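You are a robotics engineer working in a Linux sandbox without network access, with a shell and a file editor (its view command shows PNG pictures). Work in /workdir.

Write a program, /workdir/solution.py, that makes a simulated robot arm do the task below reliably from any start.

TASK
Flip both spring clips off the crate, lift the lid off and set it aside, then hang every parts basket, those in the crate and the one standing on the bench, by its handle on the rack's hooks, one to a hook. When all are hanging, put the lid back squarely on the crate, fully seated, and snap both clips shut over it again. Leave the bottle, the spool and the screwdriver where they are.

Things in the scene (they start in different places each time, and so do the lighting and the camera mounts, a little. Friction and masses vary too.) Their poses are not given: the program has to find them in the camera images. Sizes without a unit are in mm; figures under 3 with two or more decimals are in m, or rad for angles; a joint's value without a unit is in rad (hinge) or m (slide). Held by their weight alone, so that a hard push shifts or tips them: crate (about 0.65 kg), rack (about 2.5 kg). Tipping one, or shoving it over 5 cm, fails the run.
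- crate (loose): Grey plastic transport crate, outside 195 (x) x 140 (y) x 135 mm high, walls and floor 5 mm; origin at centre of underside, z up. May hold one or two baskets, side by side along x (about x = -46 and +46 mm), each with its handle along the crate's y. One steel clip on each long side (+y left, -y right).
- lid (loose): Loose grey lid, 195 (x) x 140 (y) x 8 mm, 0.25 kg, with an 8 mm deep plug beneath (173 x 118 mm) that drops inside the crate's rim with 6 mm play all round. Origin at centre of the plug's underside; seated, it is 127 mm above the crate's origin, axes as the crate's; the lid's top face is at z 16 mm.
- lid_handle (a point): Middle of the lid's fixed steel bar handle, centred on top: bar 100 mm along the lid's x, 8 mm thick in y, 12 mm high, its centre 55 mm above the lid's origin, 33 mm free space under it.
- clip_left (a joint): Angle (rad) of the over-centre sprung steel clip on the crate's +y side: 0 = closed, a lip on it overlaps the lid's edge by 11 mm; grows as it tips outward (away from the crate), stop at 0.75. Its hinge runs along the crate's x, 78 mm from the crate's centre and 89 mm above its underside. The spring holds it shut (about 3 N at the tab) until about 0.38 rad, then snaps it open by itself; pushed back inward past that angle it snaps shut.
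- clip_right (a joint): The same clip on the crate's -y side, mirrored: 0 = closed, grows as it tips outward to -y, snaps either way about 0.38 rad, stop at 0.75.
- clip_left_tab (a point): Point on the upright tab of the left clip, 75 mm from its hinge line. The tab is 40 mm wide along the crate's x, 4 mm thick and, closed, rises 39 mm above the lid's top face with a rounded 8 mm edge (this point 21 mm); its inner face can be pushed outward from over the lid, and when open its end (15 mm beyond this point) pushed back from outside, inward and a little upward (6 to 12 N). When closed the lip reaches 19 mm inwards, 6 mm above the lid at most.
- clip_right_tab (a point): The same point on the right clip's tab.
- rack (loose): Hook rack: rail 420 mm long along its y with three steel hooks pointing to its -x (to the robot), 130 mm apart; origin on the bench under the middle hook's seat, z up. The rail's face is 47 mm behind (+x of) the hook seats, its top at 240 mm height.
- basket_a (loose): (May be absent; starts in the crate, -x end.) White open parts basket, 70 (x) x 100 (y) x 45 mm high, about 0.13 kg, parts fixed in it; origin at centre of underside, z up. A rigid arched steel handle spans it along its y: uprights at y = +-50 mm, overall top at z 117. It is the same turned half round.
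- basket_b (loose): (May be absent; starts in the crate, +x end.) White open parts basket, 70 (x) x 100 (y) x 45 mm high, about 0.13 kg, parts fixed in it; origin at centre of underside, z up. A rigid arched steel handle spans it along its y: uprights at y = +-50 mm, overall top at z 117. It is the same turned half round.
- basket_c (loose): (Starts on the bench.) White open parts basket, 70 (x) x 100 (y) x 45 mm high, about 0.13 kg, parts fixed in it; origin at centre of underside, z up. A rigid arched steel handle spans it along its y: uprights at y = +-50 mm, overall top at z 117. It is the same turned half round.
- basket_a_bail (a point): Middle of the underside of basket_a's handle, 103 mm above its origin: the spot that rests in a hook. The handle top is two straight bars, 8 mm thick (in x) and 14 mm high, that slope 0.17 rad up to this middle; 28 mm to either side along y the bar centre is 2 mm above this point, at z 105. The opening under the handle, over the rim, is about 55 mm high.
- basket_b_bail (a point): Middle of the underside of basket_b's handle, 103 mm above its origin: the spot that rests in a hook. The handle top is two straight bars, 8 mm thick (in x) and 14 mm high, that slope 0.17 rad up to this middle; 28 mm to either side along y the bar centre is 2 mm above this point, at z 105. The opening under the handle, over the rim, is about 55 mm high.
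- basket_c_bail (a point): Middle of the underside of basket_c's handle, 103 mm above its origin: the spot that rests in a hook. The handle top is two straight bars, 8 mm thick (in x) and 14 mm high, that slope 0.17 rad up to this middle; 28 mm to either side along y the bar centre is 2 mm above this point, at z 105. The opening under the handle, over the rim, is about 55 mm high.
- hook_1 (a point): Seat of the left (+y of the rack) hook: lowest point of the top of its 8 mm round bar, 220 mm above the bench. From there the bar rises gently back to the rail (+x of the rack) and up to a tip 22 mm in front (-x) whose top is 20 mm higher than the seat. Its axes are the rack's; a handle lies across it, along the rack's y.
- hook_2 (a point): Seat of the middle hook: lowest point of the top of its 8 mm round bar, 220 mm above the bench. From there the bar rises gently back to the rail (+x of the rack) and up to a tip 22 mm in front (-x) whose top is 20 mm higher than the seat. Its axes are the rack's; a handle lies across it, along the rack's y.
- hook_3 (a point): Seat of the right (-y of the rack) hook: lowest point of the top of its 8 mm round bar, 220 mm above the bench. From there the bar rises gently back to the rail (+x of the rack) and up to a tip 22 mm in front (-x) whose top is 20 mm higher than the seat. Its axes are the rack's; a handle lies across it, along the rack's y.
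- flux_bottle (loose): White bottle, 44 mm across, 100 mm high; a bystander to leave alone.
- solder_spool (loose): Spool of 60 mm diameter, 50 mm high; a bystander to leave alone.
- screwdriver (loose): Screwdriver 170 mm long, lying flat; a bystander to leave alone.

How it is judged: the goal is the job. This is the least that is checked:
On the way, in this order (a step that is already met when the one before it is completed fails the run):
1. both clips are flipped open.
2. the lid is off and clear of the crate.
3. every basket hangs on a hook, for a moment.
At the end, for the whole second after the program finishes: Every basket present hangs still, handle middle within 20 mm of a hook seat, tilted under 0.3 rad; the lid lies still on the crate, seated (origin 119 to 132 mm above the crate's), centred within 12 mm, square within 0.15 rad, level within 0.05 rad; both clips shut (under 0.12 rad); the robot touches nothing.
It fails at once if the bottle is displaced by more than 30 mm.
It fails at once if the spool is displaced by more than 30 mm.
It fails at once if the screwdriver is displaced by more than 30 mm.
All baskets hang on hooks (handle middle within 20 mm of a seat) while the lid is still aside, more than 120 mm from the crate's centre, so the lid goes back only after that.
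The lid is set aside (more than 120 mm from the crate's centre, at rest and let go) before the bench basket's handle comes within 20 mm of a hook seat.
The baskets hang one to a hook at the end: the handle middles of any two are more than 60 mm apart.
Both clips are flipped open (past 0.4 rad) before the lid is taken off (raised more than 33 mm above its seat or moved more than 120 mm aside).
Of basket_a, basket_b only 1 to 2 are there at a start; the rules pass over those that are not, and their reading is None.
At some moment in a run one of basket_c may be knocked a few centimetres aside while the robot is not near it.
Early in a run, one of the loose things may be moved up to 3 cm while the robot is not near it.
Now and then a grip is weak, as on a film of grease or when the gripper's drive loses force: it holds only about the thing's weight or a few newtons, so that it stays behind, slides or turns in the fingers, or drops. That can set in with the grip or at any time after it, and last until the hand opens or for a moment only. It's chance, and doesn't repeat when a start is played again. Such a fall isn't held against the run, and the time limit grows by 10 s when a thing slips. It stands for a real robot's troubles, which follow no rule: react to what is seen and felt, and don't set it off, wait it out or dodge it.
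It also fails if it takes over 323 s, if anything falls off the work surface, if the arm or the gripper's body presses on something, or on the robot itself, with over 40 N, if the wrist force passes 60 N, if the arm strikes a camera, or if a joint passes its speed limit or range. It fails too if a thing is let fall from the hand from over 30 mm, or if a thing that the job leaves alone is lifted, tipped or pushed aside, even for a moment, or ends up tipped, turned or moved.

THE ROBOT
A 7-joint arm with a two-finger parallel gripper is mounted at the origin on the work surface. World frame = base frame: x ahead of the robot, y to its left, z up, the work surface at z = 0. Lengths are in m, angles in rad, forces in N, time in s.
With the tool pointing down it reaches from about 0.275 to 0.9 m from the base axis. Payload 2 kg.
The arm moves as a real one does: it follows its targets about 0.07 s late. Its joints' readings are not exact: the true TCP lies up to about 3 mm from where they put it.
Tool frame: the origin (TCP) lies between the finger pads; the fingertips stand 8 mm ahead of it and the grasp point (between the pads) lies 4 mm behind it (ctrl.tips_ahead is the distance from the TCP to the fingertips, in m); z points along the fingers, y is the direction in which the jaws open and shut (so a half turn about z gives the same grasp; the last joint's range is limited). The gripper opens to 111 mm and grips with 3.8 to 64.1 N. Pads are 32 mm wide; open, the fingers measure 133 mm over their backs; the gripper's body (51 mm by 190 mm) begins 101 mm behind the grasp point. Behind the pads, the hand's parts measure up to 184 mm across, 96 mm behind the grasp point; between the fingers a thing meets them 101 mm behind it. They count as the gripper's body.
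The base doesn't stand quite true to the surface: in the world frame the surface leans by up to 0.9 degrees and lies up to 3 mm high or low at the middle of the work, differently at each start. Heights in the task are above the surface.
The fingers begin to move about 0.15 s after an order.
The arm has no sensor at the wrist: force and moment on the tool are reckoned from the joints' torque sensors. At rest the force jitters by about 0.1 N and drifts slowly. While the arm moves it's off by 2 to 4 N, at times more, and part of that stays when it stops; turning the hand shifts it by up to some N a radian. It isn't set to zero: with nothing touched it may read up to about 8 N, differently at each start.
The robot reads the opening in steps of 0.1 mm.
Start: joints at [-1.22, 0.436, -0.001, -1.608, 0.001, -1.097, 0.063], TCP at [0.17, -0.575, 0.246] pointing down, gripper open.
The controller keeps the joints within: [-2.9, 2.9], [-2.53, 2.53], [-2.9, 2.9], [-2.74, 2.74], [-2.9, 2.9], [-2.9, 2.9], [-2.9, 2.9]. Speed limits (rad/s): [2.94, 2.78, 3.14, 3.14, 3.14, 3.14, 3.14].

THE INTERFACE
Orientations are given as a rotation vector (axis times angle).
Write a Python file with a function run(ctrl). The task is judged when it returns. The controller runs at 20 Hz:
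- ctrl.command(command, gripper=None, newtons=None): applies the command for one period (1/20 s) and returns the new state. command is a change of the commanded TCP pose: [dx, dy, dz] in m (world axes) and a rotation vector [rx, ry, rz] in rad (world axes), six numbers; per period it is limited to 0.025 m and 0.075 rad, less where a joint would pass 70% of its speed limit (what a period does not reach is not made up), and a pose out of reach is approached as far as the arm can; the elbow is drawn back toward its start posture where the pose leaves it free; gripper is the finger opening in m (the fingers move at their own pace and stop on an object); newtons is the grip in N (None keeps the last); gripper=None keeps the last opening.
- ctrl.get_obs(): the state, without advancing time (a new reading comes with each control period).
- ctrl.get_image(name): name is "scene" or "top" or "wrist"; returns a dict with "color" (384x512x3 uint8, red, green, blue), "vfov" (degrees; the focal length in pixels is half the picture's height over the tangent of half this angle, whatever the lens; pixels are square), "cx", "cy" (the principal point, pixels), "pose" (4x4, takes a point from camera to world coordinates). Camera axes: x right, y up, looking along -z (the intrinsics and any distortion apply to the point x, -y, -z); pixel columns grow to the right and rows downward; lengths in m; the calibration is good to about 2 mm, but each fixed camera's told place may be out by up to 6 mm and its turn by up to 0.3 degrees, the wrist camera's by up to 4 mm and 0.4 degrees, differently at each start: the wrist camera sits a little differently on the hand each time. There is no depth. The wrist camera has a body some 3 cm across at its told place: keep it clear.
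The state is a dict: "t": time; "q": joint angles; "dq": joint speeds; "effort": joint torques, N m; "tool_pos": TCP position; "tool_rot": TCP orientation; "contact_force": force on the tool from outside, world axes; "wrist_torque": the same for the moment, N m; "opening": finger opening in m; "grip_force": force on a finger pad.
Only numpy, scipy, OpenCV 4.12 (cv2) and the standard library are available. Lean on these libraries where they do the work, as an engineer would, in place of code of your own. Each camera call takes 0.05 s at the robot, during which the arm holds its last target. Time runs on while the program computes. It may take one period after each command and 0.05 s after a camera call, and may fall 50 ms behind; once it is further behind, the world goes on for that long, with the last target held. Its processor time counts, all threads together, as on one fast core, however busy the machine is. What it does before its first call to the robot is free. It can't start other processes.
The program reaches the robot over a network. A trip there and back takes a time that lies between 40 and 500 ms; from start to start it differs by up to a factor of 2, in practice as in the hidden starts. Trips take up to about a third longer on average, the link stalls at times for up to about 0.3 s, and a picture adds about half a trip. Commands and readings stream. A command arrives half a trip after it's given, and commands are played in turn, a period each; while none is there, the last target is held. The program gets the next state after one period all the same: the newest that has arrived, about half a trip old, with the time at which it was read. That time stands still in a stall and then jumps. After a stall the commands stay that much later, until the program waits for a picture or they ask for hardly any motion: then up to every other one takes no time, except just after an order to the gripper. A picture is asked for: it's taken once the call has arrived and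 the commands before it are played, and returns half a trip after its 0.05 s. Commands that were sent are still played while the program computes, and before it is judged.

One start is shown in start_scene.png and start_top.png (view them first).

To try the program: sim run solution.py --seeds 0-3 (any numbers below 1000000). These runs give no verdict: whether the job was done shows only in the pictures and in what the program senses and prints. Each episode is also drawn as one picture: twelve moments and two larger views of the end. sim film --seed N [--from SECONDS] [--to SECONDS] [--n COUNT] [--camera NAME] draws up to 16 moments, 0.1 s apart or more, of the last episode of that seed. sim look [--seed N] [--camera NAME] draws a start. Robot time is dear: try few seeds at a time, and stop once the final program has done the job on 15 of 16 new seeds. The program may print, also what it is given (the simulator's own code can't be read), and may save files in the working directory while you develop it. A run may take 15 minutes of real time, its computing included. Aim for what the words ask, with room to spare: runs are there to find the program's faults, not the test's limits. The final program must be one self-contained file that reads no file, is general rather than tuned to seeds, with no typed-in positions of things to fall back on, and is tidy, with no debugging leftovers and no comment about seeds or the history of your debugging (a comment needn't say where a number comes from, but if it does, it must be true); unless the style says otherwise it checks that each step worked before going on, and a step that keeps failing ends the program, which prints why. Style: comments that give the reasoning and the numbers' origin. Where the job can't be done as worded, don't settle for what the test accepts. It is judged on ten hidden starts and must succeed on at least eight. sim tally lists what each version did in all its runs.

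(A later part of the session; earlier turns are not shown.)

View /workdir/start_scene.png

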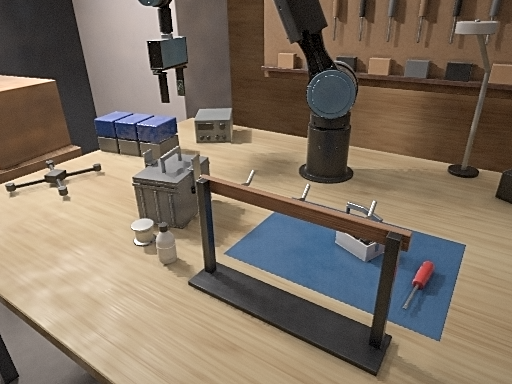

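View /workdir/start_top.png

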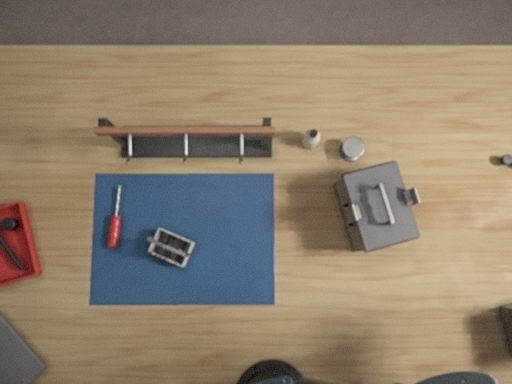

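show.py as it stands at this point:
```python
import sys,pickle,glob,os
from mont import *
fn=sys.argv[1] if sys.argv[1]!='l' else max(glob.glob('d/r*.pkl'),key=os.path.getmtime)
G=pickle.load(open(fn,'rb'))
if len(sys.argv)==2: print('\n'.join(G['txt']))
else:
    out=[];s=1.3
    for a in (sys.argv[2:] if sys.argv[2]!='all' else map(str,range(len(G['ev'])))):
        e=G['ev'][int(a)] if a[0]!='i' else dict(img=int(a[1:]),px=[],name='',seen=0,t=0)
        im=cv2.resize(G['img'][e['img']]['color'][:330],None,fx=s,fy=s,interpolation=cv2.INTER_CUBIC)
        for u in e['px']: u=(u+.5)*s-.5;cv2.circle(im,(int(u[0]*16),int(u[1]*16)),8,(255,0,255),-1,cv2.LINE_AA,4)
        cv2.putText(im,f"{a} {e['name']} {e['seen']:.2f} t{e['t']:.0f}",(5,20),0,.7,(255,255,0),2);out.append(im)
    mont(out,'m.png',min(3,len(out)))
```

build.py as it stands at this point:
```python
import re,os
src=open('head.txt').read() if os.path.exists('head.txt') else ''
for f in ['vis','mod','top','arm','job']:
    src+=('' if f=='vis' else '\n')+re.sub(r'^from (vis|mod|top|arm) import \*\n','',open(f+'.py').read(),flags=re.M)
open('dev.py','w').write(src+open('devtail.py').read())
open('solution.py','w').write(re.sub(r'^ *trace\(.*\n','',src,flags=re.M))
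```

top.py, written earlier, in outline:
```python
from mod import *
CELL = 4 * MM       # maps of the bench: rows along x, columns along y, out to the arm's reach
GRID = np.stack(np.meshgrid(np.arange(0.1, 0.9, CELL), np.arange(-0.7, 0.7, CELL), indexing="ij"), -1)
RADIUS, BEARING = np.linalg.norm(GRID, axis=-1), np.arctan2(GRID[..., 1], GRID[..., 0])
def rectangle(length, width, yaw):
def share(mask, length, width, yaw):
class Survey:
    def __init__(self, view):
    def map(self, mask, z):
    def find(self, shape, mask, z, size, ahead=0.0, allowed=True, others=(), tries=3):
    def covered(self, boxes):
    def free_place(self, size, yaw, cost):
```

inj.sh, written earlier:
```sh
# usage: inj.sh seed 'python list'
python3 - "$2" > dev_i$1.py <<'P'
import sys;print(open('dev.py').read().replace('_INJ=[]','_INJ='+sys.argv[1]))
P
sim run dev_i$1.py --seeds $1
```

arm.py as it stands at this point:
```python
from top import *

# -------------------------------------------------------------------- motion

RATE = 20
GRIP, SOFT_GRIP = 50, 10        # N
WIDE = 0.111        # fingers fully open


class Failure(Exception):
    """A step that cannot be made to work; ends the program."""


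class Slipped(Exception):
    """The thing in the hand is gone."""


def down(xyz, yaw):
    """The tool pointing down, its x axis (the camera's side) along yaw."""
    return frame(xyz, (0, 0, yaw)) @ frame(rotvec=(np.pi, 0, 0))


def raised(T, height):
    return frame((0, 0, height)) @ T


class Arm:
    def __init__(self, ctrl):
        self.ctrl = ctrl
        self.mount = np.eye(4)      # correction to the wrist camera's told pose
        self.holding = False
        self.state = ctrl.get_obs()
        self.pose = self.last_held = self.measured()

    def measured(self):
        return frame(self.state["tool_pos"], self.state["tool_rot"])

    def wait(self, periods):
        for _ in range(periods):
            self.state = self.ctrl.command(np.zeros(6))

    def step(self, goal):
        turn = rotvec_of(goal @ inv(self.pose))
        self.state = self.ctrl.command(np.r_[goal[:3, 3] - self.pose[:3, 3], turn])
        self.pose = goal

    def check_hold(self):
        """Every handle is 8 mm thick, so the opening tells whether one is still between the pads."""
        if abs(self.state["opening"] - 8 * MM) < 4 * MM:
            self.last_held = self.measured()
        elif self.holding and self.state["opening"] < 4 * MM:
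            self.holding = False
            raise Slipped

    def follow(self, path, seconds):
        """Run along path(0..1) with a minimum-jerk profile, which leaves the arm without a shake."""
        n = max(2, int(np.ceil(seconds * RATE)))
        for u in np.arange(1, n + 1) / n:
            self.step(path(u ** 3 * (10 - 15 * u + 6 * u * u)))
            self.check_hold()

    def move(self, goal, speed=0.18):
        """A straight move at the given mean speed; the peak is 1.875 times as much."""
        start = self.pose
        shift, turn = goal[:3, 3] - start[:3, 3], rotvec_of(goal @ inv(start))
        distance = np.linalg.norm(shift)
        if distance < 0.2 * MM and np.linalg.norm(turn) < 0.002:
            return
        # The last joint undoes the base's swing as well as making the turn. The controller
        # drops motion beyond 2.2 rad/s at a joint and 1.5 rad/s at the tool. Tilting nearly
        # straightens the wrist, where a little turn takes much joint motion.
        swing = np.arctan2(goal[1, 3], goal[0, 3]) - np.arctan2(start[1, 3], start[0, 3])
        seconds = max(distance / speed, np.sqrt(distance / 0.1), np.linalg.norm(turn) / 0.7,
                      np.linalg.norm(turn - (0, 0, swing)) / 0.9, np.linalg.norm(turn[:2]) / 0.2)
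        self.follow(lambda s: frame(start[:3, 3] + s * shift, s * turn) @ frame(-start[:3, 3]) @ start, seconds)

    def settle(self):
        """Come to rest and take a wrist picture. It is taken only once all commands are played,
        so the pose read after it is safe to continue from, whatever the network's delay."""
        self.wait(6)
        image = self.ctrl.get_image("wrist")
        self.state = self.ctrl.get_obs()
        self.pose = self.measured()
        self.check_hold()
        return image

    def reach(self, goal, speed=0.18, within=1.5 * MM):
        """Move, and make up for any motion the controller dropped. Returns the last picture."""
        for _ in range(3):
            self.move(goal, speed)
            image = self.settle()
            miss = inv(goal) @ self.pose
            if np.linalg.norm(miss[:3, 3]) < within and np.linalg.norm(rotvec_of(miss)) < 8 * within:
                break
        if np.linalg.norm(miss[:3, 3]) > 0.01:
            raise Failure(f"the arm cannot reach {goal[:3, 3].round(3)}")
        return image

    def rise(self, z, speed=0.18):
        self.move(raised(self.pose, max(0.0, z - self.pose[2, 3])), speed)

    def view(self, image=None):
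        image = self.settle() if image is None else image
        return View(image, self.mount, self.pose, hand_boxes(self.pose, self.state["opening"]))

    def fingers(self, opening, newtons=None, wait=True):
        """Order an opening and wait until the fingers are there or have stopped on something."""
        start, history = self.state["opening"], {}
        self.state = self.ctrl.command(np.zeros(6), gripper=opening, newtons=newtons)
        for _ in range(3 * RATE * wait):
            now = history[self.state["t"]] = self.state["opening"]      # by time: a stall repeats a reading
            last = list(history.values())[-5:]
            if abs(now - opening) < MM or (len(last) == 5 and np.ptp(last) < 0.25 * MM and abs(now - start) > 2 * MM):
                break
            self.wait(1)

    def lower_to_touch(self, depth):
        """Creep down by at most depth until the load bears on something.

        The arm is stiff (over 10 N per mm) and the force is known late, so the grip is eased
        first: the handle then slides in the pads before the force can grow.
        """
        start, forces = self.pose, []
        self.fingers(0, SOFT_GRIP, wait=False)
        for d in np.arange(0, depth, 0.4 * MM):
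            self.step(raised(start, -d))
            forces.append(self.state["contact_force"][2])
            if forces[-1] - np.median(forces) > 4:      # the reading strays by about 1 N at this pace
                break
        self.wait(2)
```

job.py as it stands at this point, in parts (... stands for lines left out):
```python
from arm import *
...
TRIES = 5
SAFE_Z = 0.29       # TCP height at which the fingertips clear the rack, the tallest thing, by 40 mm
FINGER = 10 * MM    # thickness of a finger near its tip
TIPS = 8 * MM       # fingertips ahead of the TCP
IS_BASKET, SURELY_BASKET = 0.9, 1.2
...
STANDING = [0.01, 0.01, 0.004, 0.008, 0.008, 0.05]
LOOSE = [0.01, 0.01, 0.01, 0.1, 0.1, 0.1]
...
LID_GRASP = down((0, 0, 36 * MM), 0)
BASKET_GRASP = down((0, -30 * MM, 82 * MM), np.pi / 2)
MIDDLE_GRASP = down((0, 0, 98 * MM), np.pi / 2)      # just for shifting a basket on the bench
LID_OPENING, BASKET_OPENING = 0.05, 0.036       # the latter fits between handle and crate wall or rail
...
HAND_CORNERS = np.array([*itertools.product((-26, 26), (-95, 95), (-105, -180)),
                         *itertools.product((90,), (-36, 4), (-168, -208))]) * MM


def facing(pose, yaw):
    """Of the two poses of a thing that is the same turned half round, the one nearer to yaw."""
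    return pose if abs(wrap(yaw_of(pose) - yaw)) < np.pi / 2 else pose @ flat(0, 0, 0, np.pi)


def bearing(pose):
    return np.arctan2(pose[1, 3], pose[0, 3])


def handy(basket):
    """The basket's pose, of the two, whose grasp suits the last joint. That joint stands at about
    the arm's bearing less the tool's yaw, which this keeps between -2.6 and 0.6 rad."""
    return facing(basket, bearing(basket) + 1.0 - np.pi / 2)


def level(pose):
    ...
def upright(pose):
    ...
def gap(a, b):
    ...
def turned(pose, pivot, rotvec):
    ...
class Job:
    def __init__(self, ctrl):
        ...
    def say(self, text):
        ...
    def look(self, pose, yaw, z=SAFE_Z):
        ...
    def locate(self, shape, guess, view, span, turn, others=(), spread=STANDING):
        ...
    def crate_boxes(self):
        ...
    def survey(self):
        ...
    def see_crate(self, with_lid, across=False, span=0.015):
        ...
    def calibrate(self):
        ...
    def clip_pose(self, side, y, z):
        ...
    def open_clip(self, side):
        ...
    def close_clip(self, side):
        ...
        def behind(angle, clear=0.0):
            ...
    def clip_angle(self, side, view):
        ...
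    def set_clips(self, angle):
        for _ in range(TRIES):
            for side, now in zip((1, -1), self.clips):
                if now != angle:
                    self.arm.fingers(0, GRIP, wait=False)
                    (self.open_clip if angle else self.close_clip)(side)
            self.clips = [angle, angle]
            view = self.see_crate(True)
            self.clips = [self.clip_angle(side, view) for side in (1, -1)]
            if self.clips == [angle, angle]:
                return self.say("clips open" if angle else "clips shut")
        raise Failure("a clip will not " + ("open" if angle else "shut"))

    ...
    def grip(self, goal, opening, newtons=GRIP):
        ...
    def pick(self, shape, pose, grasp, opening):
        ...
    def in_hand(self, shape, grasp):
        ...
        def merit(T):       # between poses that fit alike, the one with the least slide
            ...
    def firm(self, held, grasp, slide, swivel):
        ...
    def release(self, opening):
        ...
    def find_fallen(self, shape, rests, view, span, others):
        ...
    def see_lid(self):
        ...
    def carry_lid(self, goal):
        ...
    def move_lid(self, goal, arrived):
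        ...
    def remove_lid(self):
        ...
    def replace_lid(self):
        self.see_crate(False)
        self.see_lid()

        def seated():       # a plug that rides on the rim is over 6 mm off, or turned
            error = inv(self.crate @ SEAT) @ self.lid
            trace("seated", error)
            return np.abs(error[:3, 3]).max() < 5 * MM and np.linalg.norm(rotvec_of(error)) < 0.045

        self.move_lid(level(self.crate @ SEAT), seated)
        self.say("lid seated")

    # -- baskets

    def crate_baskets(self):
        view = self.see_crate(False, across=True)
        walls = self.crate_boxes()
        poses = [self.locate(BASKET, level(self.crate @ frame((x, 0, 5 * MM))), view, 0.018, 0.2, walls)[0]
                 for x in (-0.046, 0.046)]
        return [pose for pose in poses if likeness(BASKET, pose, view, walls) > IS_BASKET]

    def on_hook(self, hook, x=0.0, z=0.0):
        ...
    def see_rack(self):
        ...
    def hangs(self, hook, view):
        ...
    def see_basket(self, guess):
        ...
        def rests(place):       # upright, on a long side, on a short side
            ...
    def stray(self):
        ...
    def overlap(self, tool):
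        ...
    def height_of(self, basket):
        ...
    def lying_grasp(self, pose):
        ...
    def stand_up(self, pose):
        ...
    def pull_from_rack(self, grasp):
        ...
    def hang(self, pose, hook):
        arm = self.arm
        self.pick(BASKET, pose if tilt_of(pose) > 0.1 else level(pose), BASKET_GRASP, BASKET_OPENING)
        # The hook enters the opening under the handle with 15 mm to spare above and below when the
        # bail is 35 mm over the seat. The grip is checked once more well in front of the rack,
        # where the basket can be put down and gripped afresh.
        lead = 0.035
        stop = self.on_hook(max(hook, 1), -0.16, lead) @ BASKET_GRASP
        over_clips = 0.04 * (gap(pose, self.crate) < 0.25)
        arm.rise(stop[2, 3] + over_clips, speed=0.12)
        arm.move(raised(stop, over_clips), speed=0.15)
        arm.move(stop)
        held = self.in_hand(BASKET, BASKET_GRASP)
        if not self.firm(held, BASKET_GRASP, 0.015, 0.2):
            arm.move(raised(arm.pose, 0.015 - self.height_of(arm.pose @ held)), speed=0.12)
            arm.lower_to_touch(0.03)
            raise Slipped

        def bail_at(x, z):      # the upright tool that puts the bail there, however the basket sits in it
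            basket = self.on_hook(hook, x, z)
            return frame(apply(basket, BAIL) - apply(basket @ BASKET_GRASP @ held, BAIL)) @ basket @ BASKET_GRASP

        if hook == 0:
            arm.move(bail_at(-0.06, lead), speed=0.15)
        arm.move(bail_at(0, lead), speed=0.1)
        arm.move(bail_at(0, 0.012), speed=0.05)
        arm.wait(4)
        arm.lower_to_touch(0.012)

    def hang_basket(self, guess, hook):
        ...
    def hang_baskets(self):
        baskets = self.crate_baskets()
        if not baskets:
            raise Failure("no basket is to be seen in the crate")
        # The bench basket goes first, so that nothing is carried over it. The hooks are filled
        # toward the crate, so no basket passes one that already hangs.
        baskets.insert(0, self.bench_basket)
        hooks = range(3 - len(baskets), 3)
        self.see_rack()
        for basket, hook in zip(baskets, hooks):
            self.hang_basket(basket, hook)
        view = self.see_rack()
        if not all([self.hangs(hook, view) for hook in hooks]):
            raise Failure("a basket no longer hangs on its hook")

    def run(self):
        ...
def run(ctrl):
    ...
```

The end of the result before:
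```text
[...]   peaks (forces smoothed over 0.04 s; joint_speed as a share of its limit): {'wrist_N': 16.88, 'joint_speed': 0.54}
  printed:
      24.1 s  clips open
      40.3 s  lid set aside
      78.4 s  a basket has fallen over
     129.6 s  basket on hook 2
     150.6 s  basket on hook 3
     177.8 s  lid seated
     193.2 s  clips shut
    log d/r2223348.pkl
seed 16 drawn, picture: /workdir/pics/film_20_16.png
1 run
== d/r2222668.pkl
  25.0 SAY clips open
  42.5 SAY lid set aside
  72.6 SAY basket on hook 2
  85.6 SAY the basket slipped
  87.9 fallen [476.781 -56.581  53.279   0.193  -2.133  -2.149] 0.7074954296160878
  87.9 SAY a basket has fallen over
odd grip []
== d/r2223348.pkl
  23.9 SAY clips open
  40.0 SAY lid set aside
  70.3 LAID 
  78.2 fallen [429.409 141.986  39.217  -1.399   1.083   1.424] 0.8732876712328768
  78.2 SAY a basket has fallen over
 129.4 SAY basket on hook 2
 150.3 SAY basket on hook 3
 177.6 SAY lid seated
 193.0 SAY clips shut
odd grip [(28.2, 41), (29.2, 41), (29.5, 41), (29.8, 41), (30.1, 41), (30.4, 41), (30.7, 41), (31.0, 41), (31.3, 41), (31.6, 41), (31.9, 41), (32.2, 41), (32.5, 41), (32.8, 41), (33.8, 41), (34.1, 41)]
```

```bash
cd /workdir; python3 show.py d/r2222668.pkl | sed -n '/INJECT/,$p' | tail -22; sim film --seed 9 --from 100 --to 131 --n 16 --camera scene; python3 - <<'E'
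import pickle,numpy as np
np.set_printoptions(precision=2,suppress=True,linewidth=170)
G=pickle.load(open('d/r2222668.pkl','rb'))
for c,o in G['st'][::20]:
    if o['t']>100: print(round(o['t'],1),o['tool_pos'],o['q'],o['contact_force'],o['opening'])
E
ls -t pics | head -1
```

```text
  84.6 INJECT [ 0.534 -0.249  0.273]
  85.6 SAY the basket slipped
  87.9 e16 i21 basket [405.18  -55.811  -1.637  -0.004   0.003   0.055] score 0.09 seen 0.28 n 627
  87.9 e17 i21 basket [405.179 -55.83   -1.553  -0.004   0.003   0.057] score 0.09 seen 0.27 n 626
  87.9 e18 i21 basket [447.595 -41.074   4.071  -0.065   0.069   1.601] score 0.13 seen 0.28 n 546
  87.9 e19 i21 basket [422.004 -57.12    3.083  -0.08    0.047   0.019] score 0.13 seen 0.42 n 537
  87.9 e20 i21 basket [424.924 -57.296   1.091  -0.074   0.021   0.008] score 0.13 seen 0.51 n 539
  87.9 e21 i21 basket [509.952 -53.7     3.913  -0.043  -0.017  -0.062] score 0.07 seen 0.32 n 629
  87.9 e22 i21 basket [438.737 -49.751  35.448   0.046   1.566  -0.046] score 0.00 seen 0.46 n 610
  87.9 e23 i21 basket [490.637  -3.58   32.005   1.126   1.155  -1.247] score 0.00 seen 0.58 n 626
  87.9 e24 i21 basket [558.103 -52.798  30.967   2.173  -0.091  -2.177] score 0.00 seen 0.43 n 688
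  87.9 e25 i21 basket [570.576 -51.938  34.498   2.135  -0.05   -2.168] score 0.00 seen 0.41 n 672
  87.9 e26 i21 basket [476.781 -56.581  53.279   0.193  -2.133  -2.149] score 0.00 seen 0.71 n 547
  87.9 e27 i21 basket [476.781 -56.581  53.279   0.193  -2.133  -2.149] score 0.00 seen 0.71 n 547
  87.9 e28 i21 basket [476.779 -56.569  53.343   0.194  -2.134  -2.149] score 0.00 seen 0.71 n 547
  87.9 e29 i21 basket [476.958 -56.565  52.999   0.196  -2.132  -2.15 ] score 0.00 seen 0.71 n 547
  87.9 fallen [476.781 -56.581  53.279   0.193  -2.133  -2.149] 0.7074954296160878
  87.9 SAY a basket has fallen over
picture: /workdir/pics/part_1_9.png
101.2 [ 0.47 -0.03  0.29] [ 0.08  0.19 -0.07 -1.85  0.02 -1.1  -1.7 ] [-7.19  0.56 -2.14] 0.11102
102.2 [ 0.47 -0.02  0.29] [ 0.13  0.2  -0.12 -1.84  0.03 -1.1  -1.3 ] [-7.13  2.21 -2.57] 0.11102
103.2 [ 0.47 -0.    0.29] [ 0.27  0.22 -0.23 -1.83  0.06 -1.1  -0.14] [-3.49  1.65 -2.57] 0.11102
104.2 [0.46 0.01 0.29] [ 0.39  0.24 -0.33 -1.81  0.08 -1.1   1.01] [-1.88 -0.63 -2.49] 0.11102
105.2 [0.46 0.02 0.29] [ 0.39  0.23 -0.31 -1.82  0.08 -1.1   1.46] [-1.71 -1.62 -2.46] 0.11102
106.2 [0.46 0.02 0.19] [ 0.32  0.33 -0.23 -1.96  0.1  -0.87  1.44] [-1.9  -1.49 -2.75] 0.03599
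107.6 [0.46 0.02 0.15] [ 0.28  0.38 -0.19 -2.02  0.1  -0.75  1.43] [-2.63 -1.68 -2.71] 0.03599
108.6 [0.46 0.02 0.09] [ 0.24  0.47 -0.14 -2.07  0.11 -0.61  1.42] [-2.37 -1.63 -2.77] 0.029768
109.6 [0.46 0.02 0.09] [ 0.23  0.47 -0.13 -2.07  0.1  -0.61  1.43] [-2.57 -1.68 -4.62] 0.00915
110.6 [0.46 0.02 0.23] [ 0.25  0.25 -0.15 -1.93  0.04 -0.96  1.49] [-2.53 -1.24 -3.78] 0.00915
111.6 [0.46 0.05 0.26] [ 0.29  0.21 -0.12 -1.91  0.03 -1.02  1.57] [-2.51 -2.44 -3.46] 0.00915
112.6 [0.41 0.19 0.26] [ 0.54  0.18 -0.04 -1.94  0.01 -1.02  1.95] [-3.07 -1.7  -3.96] 0.00915
113.6 [0.41 0.19 0.26] [ 0.56  0.18 -0.06 -1.94  0.04 -1.02  1.94] [-2.34 -1.62 -3.75] 0.00915
114.6 [0.41 0.19 0.26] [ 0.42  0.17 -0.08 -1.95  0.27 -0.99  1.66] [-1.71 -0.98 -4.69] 0.00915
115.6 [0.41 0.19 0.26] [ 0.15  0.21 -0.08 -1.98  0.67 -1.08  1.17] [-2.54 -1.72 -3.43] 0.00915
116.6 [0.41 0.19 0.26] [-0.11  0.34 -0.02 -2.01  0.92 -1.25  0.81] [-2.39 -1.96 -5.38] 0.00915
117.6 [0.41 0.19 0.26] [-0.21  0.4   0.04 -2.03  0.97 -1.31  0.72] [-2.55 -2.14 -6.75] 0.00915
118.6 [0.41 0.19 0.21] [-0.25  0.48  0.08 -2.06  0.98 -1.23  0.63] [-2.34 -1.72 -5.38] 0.00915
120.2 [0.41 0.19 0.12] [-0.3   0.66  0.15 -2.09  1.02 -1.08  0.46] [-1.98 -1.79 -4.35] 0.00915
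121.2 [0.41 0.19 0.12] [-0.32  0.67  0.17 -2.1   1.02 -1.06  0.46] [-2.11 -0.61 -5.22] 0.00976
122.2 [0.41 0.19 0.11] [-0.33  0.68  0.19 -2.1   1.01 -1.05  0.45] [-1.72 -1.91 -4.11] 0.014518
123.2 [0.41 0.17 0.13] [-0.36  0.66  0.18 -2.09  0.97 -1.09  0.48] [-2.41  0.36 -4.35] 0.03599
124.2 [0.42 0.14 0.21] [-0.41  0.49  0.17 -2.04  0.89 -1.26  0.64] [-3.38 -2.09 -4.93] 0.03599
125.2 [0.42 0.14 0.29] [-0.4   0.35  0.16 -1.99  0.87 -1.38  0.78] [-2.12 -0.42 -4.38] 0.096014
126.2 [0.42 0.14 0.29] [-0.4   0.33  0.13 -2.02  0.92 -1.35  0.85] [-2.17 -1.62 -4.84] 0.11102
127.2 [0.42 0.14 0.29] [-0.36  0.23  0.04 -2.14  1.03 -1.22  1.13] [-3.21 -2.19 -6.22] 0.11102
128.2 [0.42 0.15 0.29] [-0.2   0.01 -0.01 -2.27  1.09 -0.89  1.82] [-5.78 -3.45 -4.49] 0.11102
129.2 [0.41 0.15 0.3 ] [-0.71 -0.35  0.76 -2.37  0.94 -0.73  2.89] [-7.83 -2.49 -5.22] 0.11102
part_1_9.png
```

View /workdir/pics/part_1_9.png

View /workdir/pics/film_20_16.png

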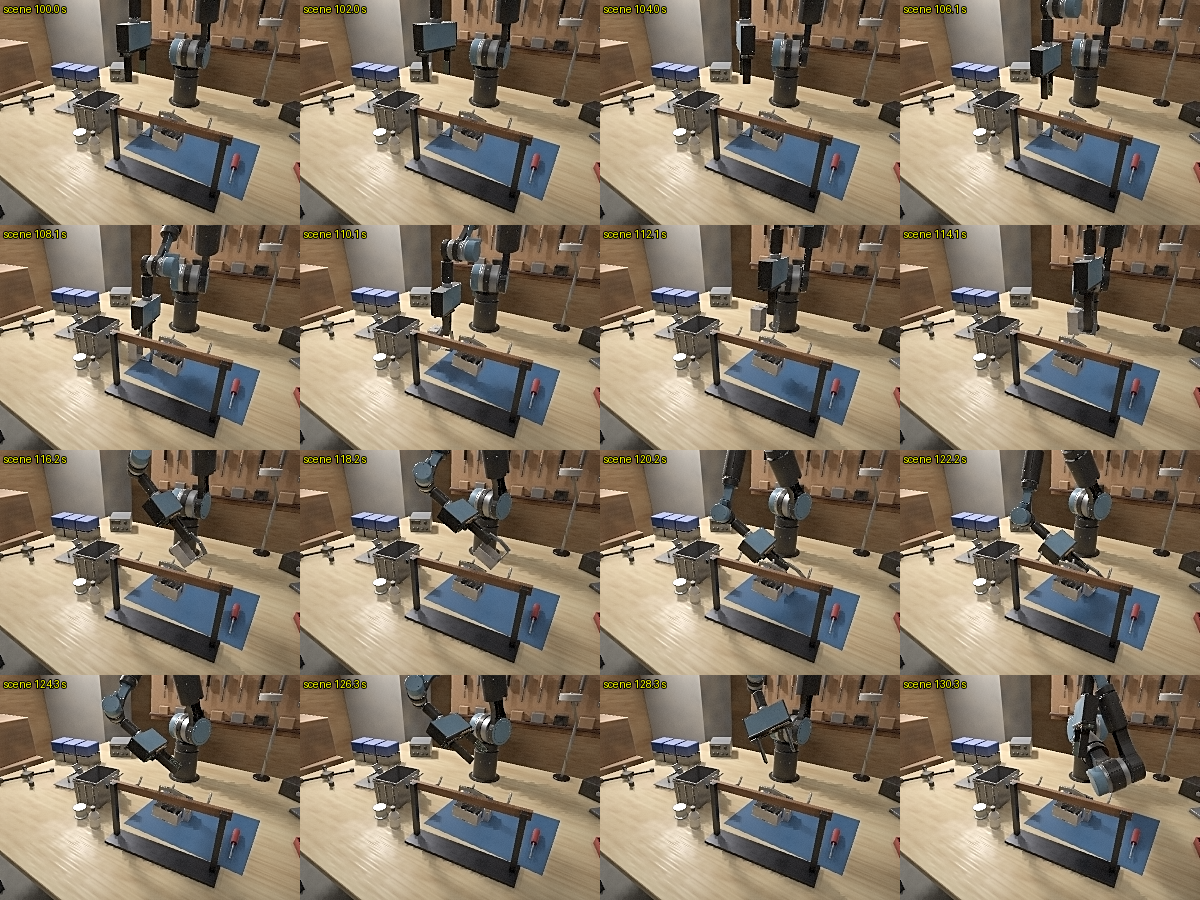

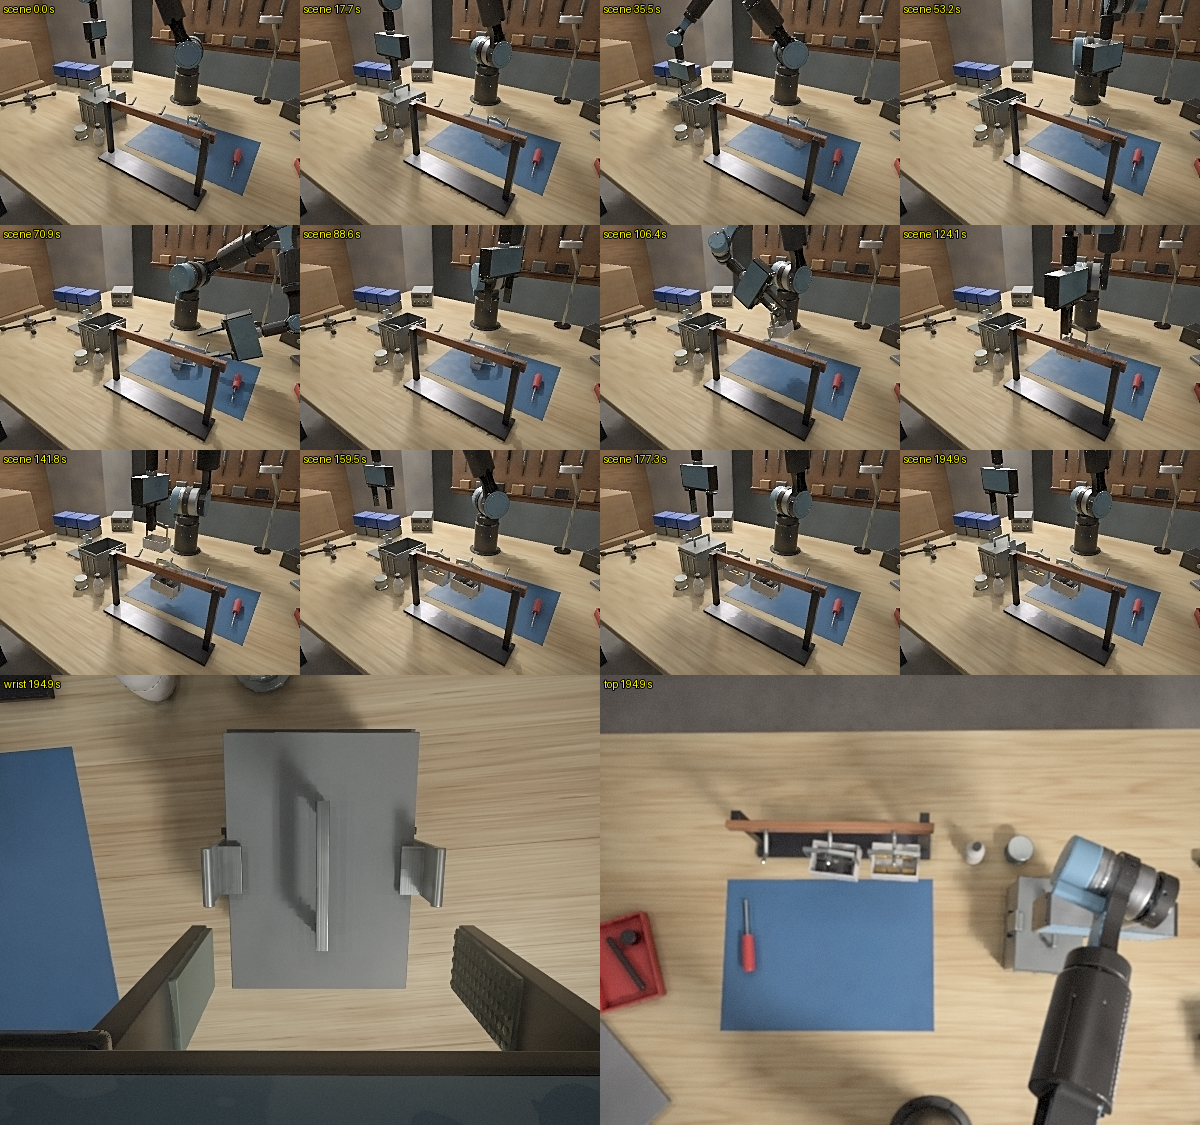

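```bash
cd /workdir; python3 - <<'E'
s=open('arm.py').read()
a=s.index("        start = self.pose\n        shift, turn");b=s.index("    def settle")
s=s[:a]+'''        start = self.pose
        shift = goal[:3, 3] - start[:3, 3]
        # The last joint stands at about the arm's bearing less the tool's yaw and cannot pass half
        # a turn, so the tool spins the way that joint can go, which is not always the shorter one.
        twist = wrap(yaw_of(goal) - bearing(goal)) - wrap(yaw_of(start) - bearing(start))
        spin = twist + bearing(goal) - bearing(start)
        tilt = rotvec_of(flat(0, 0, 0, -spin) @ goal @ inv(start))
        distance = np.linalg.norm(shift)
        if distance < 0.2 * MM and abs(spin) + np.linalg.norm(tilt) < 0.002:
            return
        # The controller drops motion beyond 2.2 rad/s at a joint and 1.5 rad/s at the tool. Tilting
        # can nearly straighten the wrist, where a little turn takes much joint motion. The square
        # root holds the acceleration to 0.6 m/s^2.
        seconds = max(distance / speed, np.sqrt(distance / 0.1),
                      abs(spin) / 0.7, abs(twist) / 0.9, np.linalg.norm(tilt) / 0.2)
        attitude = frame(-start[:3, 3]) @ start
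        self.follow(lambda s: flat(*(start[:3, 3] + s * shift), s * spin) @ frame(rotvec=s * tilt) @ attitude, seconds)

'''+s[b:]
s=s.replace("def raised(","def bearing(pose):\n    return np.arctan2(pose[1, 3], pose[0, 3])\n\n\ndef raised(")
open('arm.py','w').write(s)
s=open('job.py').read()
s=s.replace("def bearing(pose):\n    return np.arctan2(pose[1, 3], pose[0, 3])\n\n\n","")
s=s.replace('''        # The hook enters the opening under the handle with 15 mm to spare above and below when the
        # bail is 35 mm over the seat. The grip is checked once more well in front of the rack,
        # where the basket can be put down and gripped afresh.
        lead = 0.035
''','''        # With the bail 38 mm over the seat, the handle clears the hook's tip by 18 mm and the rim
        # passes 12 mm under the hook; more is left above because a slipping basket only sinks.
        lead = 0.038
        # The grip is checked once more well in front of the rack, where the basket can be put down
        # and gripped afresh; never before the left hook, so as to stay in the middle of the bench.
''')
s=s.replace("over_clips = 0.04 * (gap(pose, self.crate) < 0.25)","over_clips = 0.037 * (gap(pose, self.crate) < 0.25)     # the underside 34 mm over an open clip")
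s=s.replace('''    def crate_baskets(self):
        view = self.see_crate(False, across=True)
''','''    def crate_baskets(self, view):
''')
s=s.replace("baskets = self.crate_baskets()","baskets = self.crate_baskets(self.see_crate(with_lid=False, across=True))")
s=s.replace('''        self.see_crate(False)
        self.see_lid()
''','''        if self.crate_baskets(self.see_crate(with_lid=False)):
            raise Failure("a basket is still in the crate")
        self.see_lid()
''')
s=s.replace("self.see_crate(True)","self.see_crate(with_lid=True)")
s=s.replace('''        if not all([self.hangs(hook, view) for hook in hooks]):
            raise Failure("a basket no longer hangs on its hook")
''','''        for hook in [hook for hook in hooks if not self.hangs(hook, view)]:
            self.say(f"the basket has come off hook {hook + 1}")
            self.filled.remove(hook)
            self.hang_basket(self.on_hook(hook), hook)
''')
open('job.py','w').write(s)
E
python3 build.py
cat > stats.py <<'E'
import sys,pickle,glob,os,numpy as np,re
from top import *
from job import *
np.set_printoptions(precision=2,suppress=True,linewidth=200)
for fn in sorted(glob.glob('d/r*.pkl'),key=os.path.getmtime)[-int(sys.argv[1]):]:
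    G=pickle.load(open(fn,'rb'));E=G['ev'];S=Survey(View(G['img'][0]))
    c,_=S.find(crate_shape((0,0),True),S.grey,.143,(.195,.14));r,_=S.find(RACK,S.dark,.005,(.07,.42),.075);b,_=S.find(BASKET,S.grey,.045,(.07,.1),allowed=distance_map(c)>.15,tries=5)
    R=[e for e in E if e['name']=='rack'];C=[e for e in E if e['name']=='crate'];B=[e for e in E if e['name']=='basket' and e['T'][1,3]>.1]
    if not R: continue
    mn=lambda n:round(min(e['seen'] for e in E if e['name']==n),2)
    print(fn[2:-4],'moved: crate %.0f later %.0f rack %.0f later %.0f basket %.0f'%tuple(1e3*np.array([gap(c,C[1]['T']),gap(C[1]['T'],C[-1]['T']),gap(r,R[0]['T']),gap(R[0]['T'],R[-1]['T']),gap(b,B[0]['T'])])),'seen',mn('crate'),mn('lid'),mn('rack'),'gapx %.0f'%(-1e3*(inv(R[0]['T'])@B[0]['T'])[0,3]),'fing',[re.search(r'\] (0\.\d\d|1\.0)',t)[1] for t in G['txt'] if 'mount' in t and re.search(r'\] (0\.\d\d|1\.0)',t)],'like',np.sort([e['seen']+e['score'] for e in E if e['name']=='basket' and e['score']<.9])[:6])
E
python3 stats.py 16
bash inj.sh 9 '["J.crate[1,3]+0.004<p[1]<0.0 and p[2]>.268 and abs(yaw_of(J.arm.pose))>1", ]' > o7.txt &
bash inj.sh 17 '["J.crate[1,3]-0.235>p[1] and .1<p[2]<.21", "p[1]>J.crate[1,3]-.02 and len(J.filled)>1 and p[2]>.2" ]' > o8.txt; wait; cat o7.txt o8.txt
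```

```text
r2207685 moved: crate 7 later 1 rack 7 later 1 basket 36 seen 0.69 0.89 0.81 gapx 243 fing [] like [0.63]
r2208137 moved: crate 5 later 3 rack 3 later 2 basket 31 seen 0.68 0.85 0.77 gapx 151 fing [] like []
r2212235 moved: crate 5 later 2 rack 6 later 4 basket 35 seen 0.68 0.79 0.67 gapx 235 fing ['0.88'] like [0.49 1.15 1.25 1.36 1.4  1.4 ]
r2213867 moved: crate 8 later 3 rack 7 later 0 basket 45 seen 0.73 0.9 0.82 gapx 229 fing ['0.97'] like [0.49 0.53 0.62 0.64 0.69 0.7 ]
r2215905 moved: crate 4 later 2 rack 9 later 0 basket 43 seen 0.79 0.91 0.75 gapx 233 fing ['0.95'] like [0.3  0.33 0.38 0.39 0.39 0.39]
r2216311 moved: crate 8 later 4 rack 3 later 1 basket 53 seen 0.7 0.75 0.73 gapx 184 fing ['1.0'] like [0.49 1.4  1.44 1.49 1.49 1.5 ]
r2216404 moved: crate 6 later 5 rack 8 later 1 basket 27 seen 0.69 0.88 0.82 gapx 227 fing ['0.97'] like [0.22 1.38 1.39 1.42 1.45 1.47]
r2216485 moved: crate 6 later 1 rack 2 later 1 basket 22 seen 0.72 0.87 0.68 gapx 195 fing ['0.90'] like [0.81 1.4  1.41 1.42 1.44 1.46]
r2216768 moved: crate 4 later 3 rack 7 later 1 basket 30 seen 0.73 0.84 0.78 gapx 192 fing ['0.95'] like [1.25 1.27 1.38 1.39 1.42 1.42]
r2217709 moved: crate 10 later 5 rack 5 later 0 basket 51 seen 0.72 0.85 0.75 gapx 260 fing ['0.93'] like [0.54 1.39 1.46 1.46 1.47 1.48]
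r2218088 moved: crate 4 later 2 rack 5 later 1 basket 36 seen 0.73 0.84 0.7 gapx 215 fing ['0.93'] like [1.3  1.31 1.35 1.35 1.35 1.37]
r2220078 moved: crate 11 later 3 rack 37 later 0 basket 8 seen 0.68 0.87 0.83 gapx 217 fing ['0.90'] like [0.28 0.37 0.4  0.41 0.42 0.43]
r2220340 moved: crate 4 later 2 rack 9 later 0 basket 43 seen 0.8 0.88 0.73 gapx 233 fing ['0.95'] like [0.29 0.34 0.56 0.6  0.62 0.62]
r2222668 moved: crate 4 later 2 rack 9 later 0 basket 43 seen 0.8 0.9 0.73 gapx 233 fing ['0.95'] like [0.36 0.37 0.39 0.41 0.41 0.43]
r2223348 moved: crate 11 later 3 rack 37 later 0 basket 8 seen 0.67 0.85 0.75 gapx 217 fing ['0.91'] like [0.25 0.41 0.73 0.76 0.76 0.78]
seed 9: ran (184.08 s, 22.88 s of it while the program computed)
  peaks (forces smoothed over 0.04 s; joint_speed as a share of its limit): {'wrist_N': 15.38, 'joint_speed': 0.55}
  printed:
      25.1 s  clips open
      42.6 s  lid set aside
      72.9 s  basket on hook 2
      82.8 s  the basket slipped
      95.9 s  the basket slipped
     136.3 s  basket on hook 3
     166.1 s  lid seated
     182.4 s  clips shut
    log d/r2226151.pkl
seed 9 drawn, picture: /workdir/pics/film_23_9.png
1 run
seed 17: ran (125.11 s, 20.88 s of it while the program computed)
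  peaks (forces smoothed over 0.04 s; joint_speed as a share of its limit): {'wrist_N': 8.0, 'joint_speed': 0.52}
  printed:
      24.6 s  clips open
      34.2 s  the lid slipped
      40.6 s  lid set aside
      69.8 s  basket on hook 1
      93.5 s  basket on hook 2
     105.5 s  the basket slipped
    Stopped: a basket is not to be found
    log d/r2225605.pkl
seed 17 drawn, picture: /workdir/pics/film_22_17.png
1 run
```

```bash
cd /workdir; python3 show.py d/r2216485.pkl | grep -E ' e[78] '; python3 show.py d/r2226151.pkl | sed -n '/INJECT/,$p' | grep -E 'fallen|stray|SAY'; python3 show.py d/r2225605.pkl | sed -n '/105.5 SAY/,$p' | head -8; python3 show.py d/r2225605.pkl | grep -E 'fallen|stray'; python3 show.py d/r2216485.pkl 7 8; cp m.png m2.png; python3 show.py d/r2225605.pkl i-3 i-2 i-1; python3 -c "
import cv2,numpy as np
a=cv2.imread('m.png');b=cv2.imread('m2.png');c=np.zeros_like(a);c[:,:b.shape[1]]=b;cv2.imwrite('m.png',np.vstack([a,c]))"
```

View /workdir/m.png

```text
  46.3 e7 i11 basket [ 415.391 -199.06     9.51    -0.003   -0.007   -0.167] score 0.64 seen 0.78 n 440
  46.3 e8 i11 basket [ 482.695 -198.856    8.028    0.001    0.001   -0.162] score 0.30 seen 0.51 n 454
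  95.9 SAY the basket slipped
  98.2 fallen [489.36   -4.511  52.401   1.537   0.037   0.078] 0.5547445255474452
 112.9 stray 0.21599305 [ 0.52 -0.12]
 116.9 fallen [ 518.848 -126.717    1.384   -0.001    0.006    0.272] 0.8411552346570397
 135.9 SAY basket on hook 3
 165.6 SAY lid seated
 181.9 SAY clips shut
 105.5 SAY the basket slipped
 108.0 e23 i26 basket [444.308 -59.764   3.034  -0.      0.002   0.052] score 0.11 seen 0.37 n 424
 108.0 e24 i26 basket [450.116 -59.108   1.616  -0.     -0.     -0.025] score 0.10 seen 0.29 n 424
 108.0 e25 i26 basket [449.075 -61.828   6.771  -0.019  -0.036   0.021] score 0.16 seen 0.30 n 546
 108.0 e26 i26 basket [445.296 -59.258   3.685   0.019  -0.001   0.053] score 0.11 seen 0.33 n 424
 108.0 e27 i26 basket [426.816 -62.      0.1    -0.03    0.028   0.008] score 0.12 seen 0.26 n 428
 108.0 e28 i26 basket [ 494.477 -131.573   10.541   -0.007    0.005    1.53 ] score 0.05 seen 0.31 n 501
 108.0 e29 i26 basket [422.464 -63.279  43.292   0.015   1.565   0.035] score 0.00 seen 0.36 n 599
  40.3 fallen [ 445.771 -511.878   -2.843    0.019   -0.016   -0.144] 0.8060200668896321
 108.0 fallen [496.676 -11.689  42.272   1.626   0.02    0.015] 0.5167597765363129
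 123.2 stray 0.10020506 [0.508 0.424]
```

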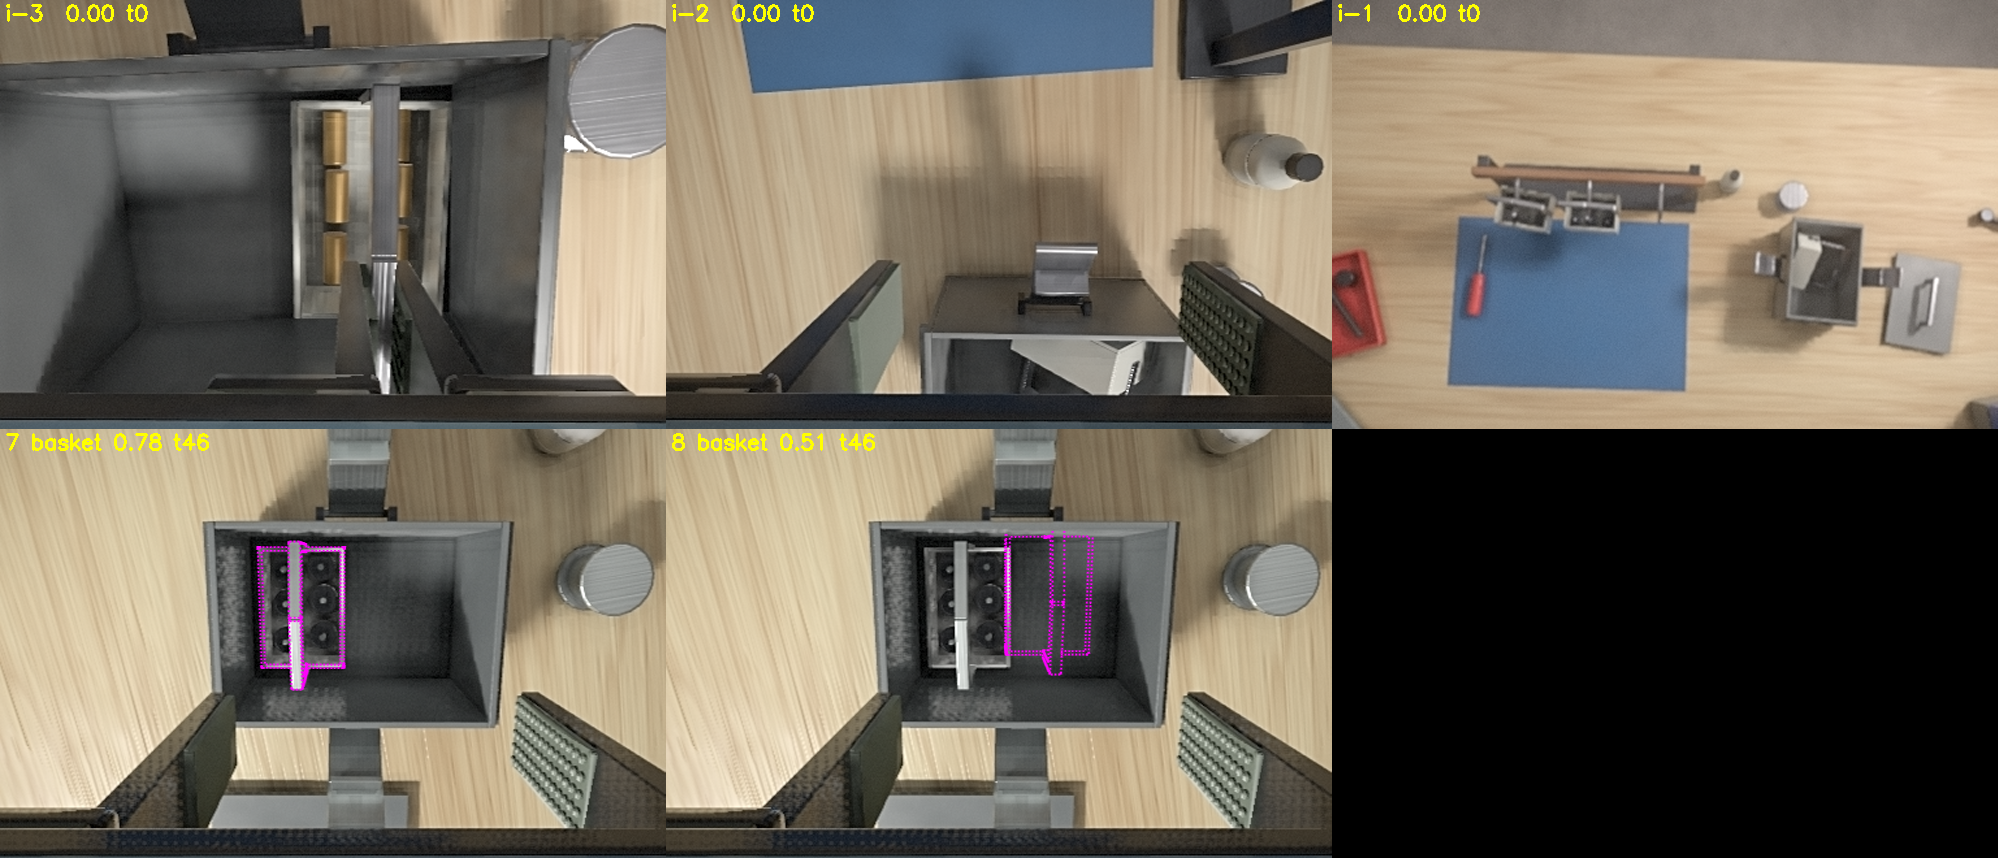

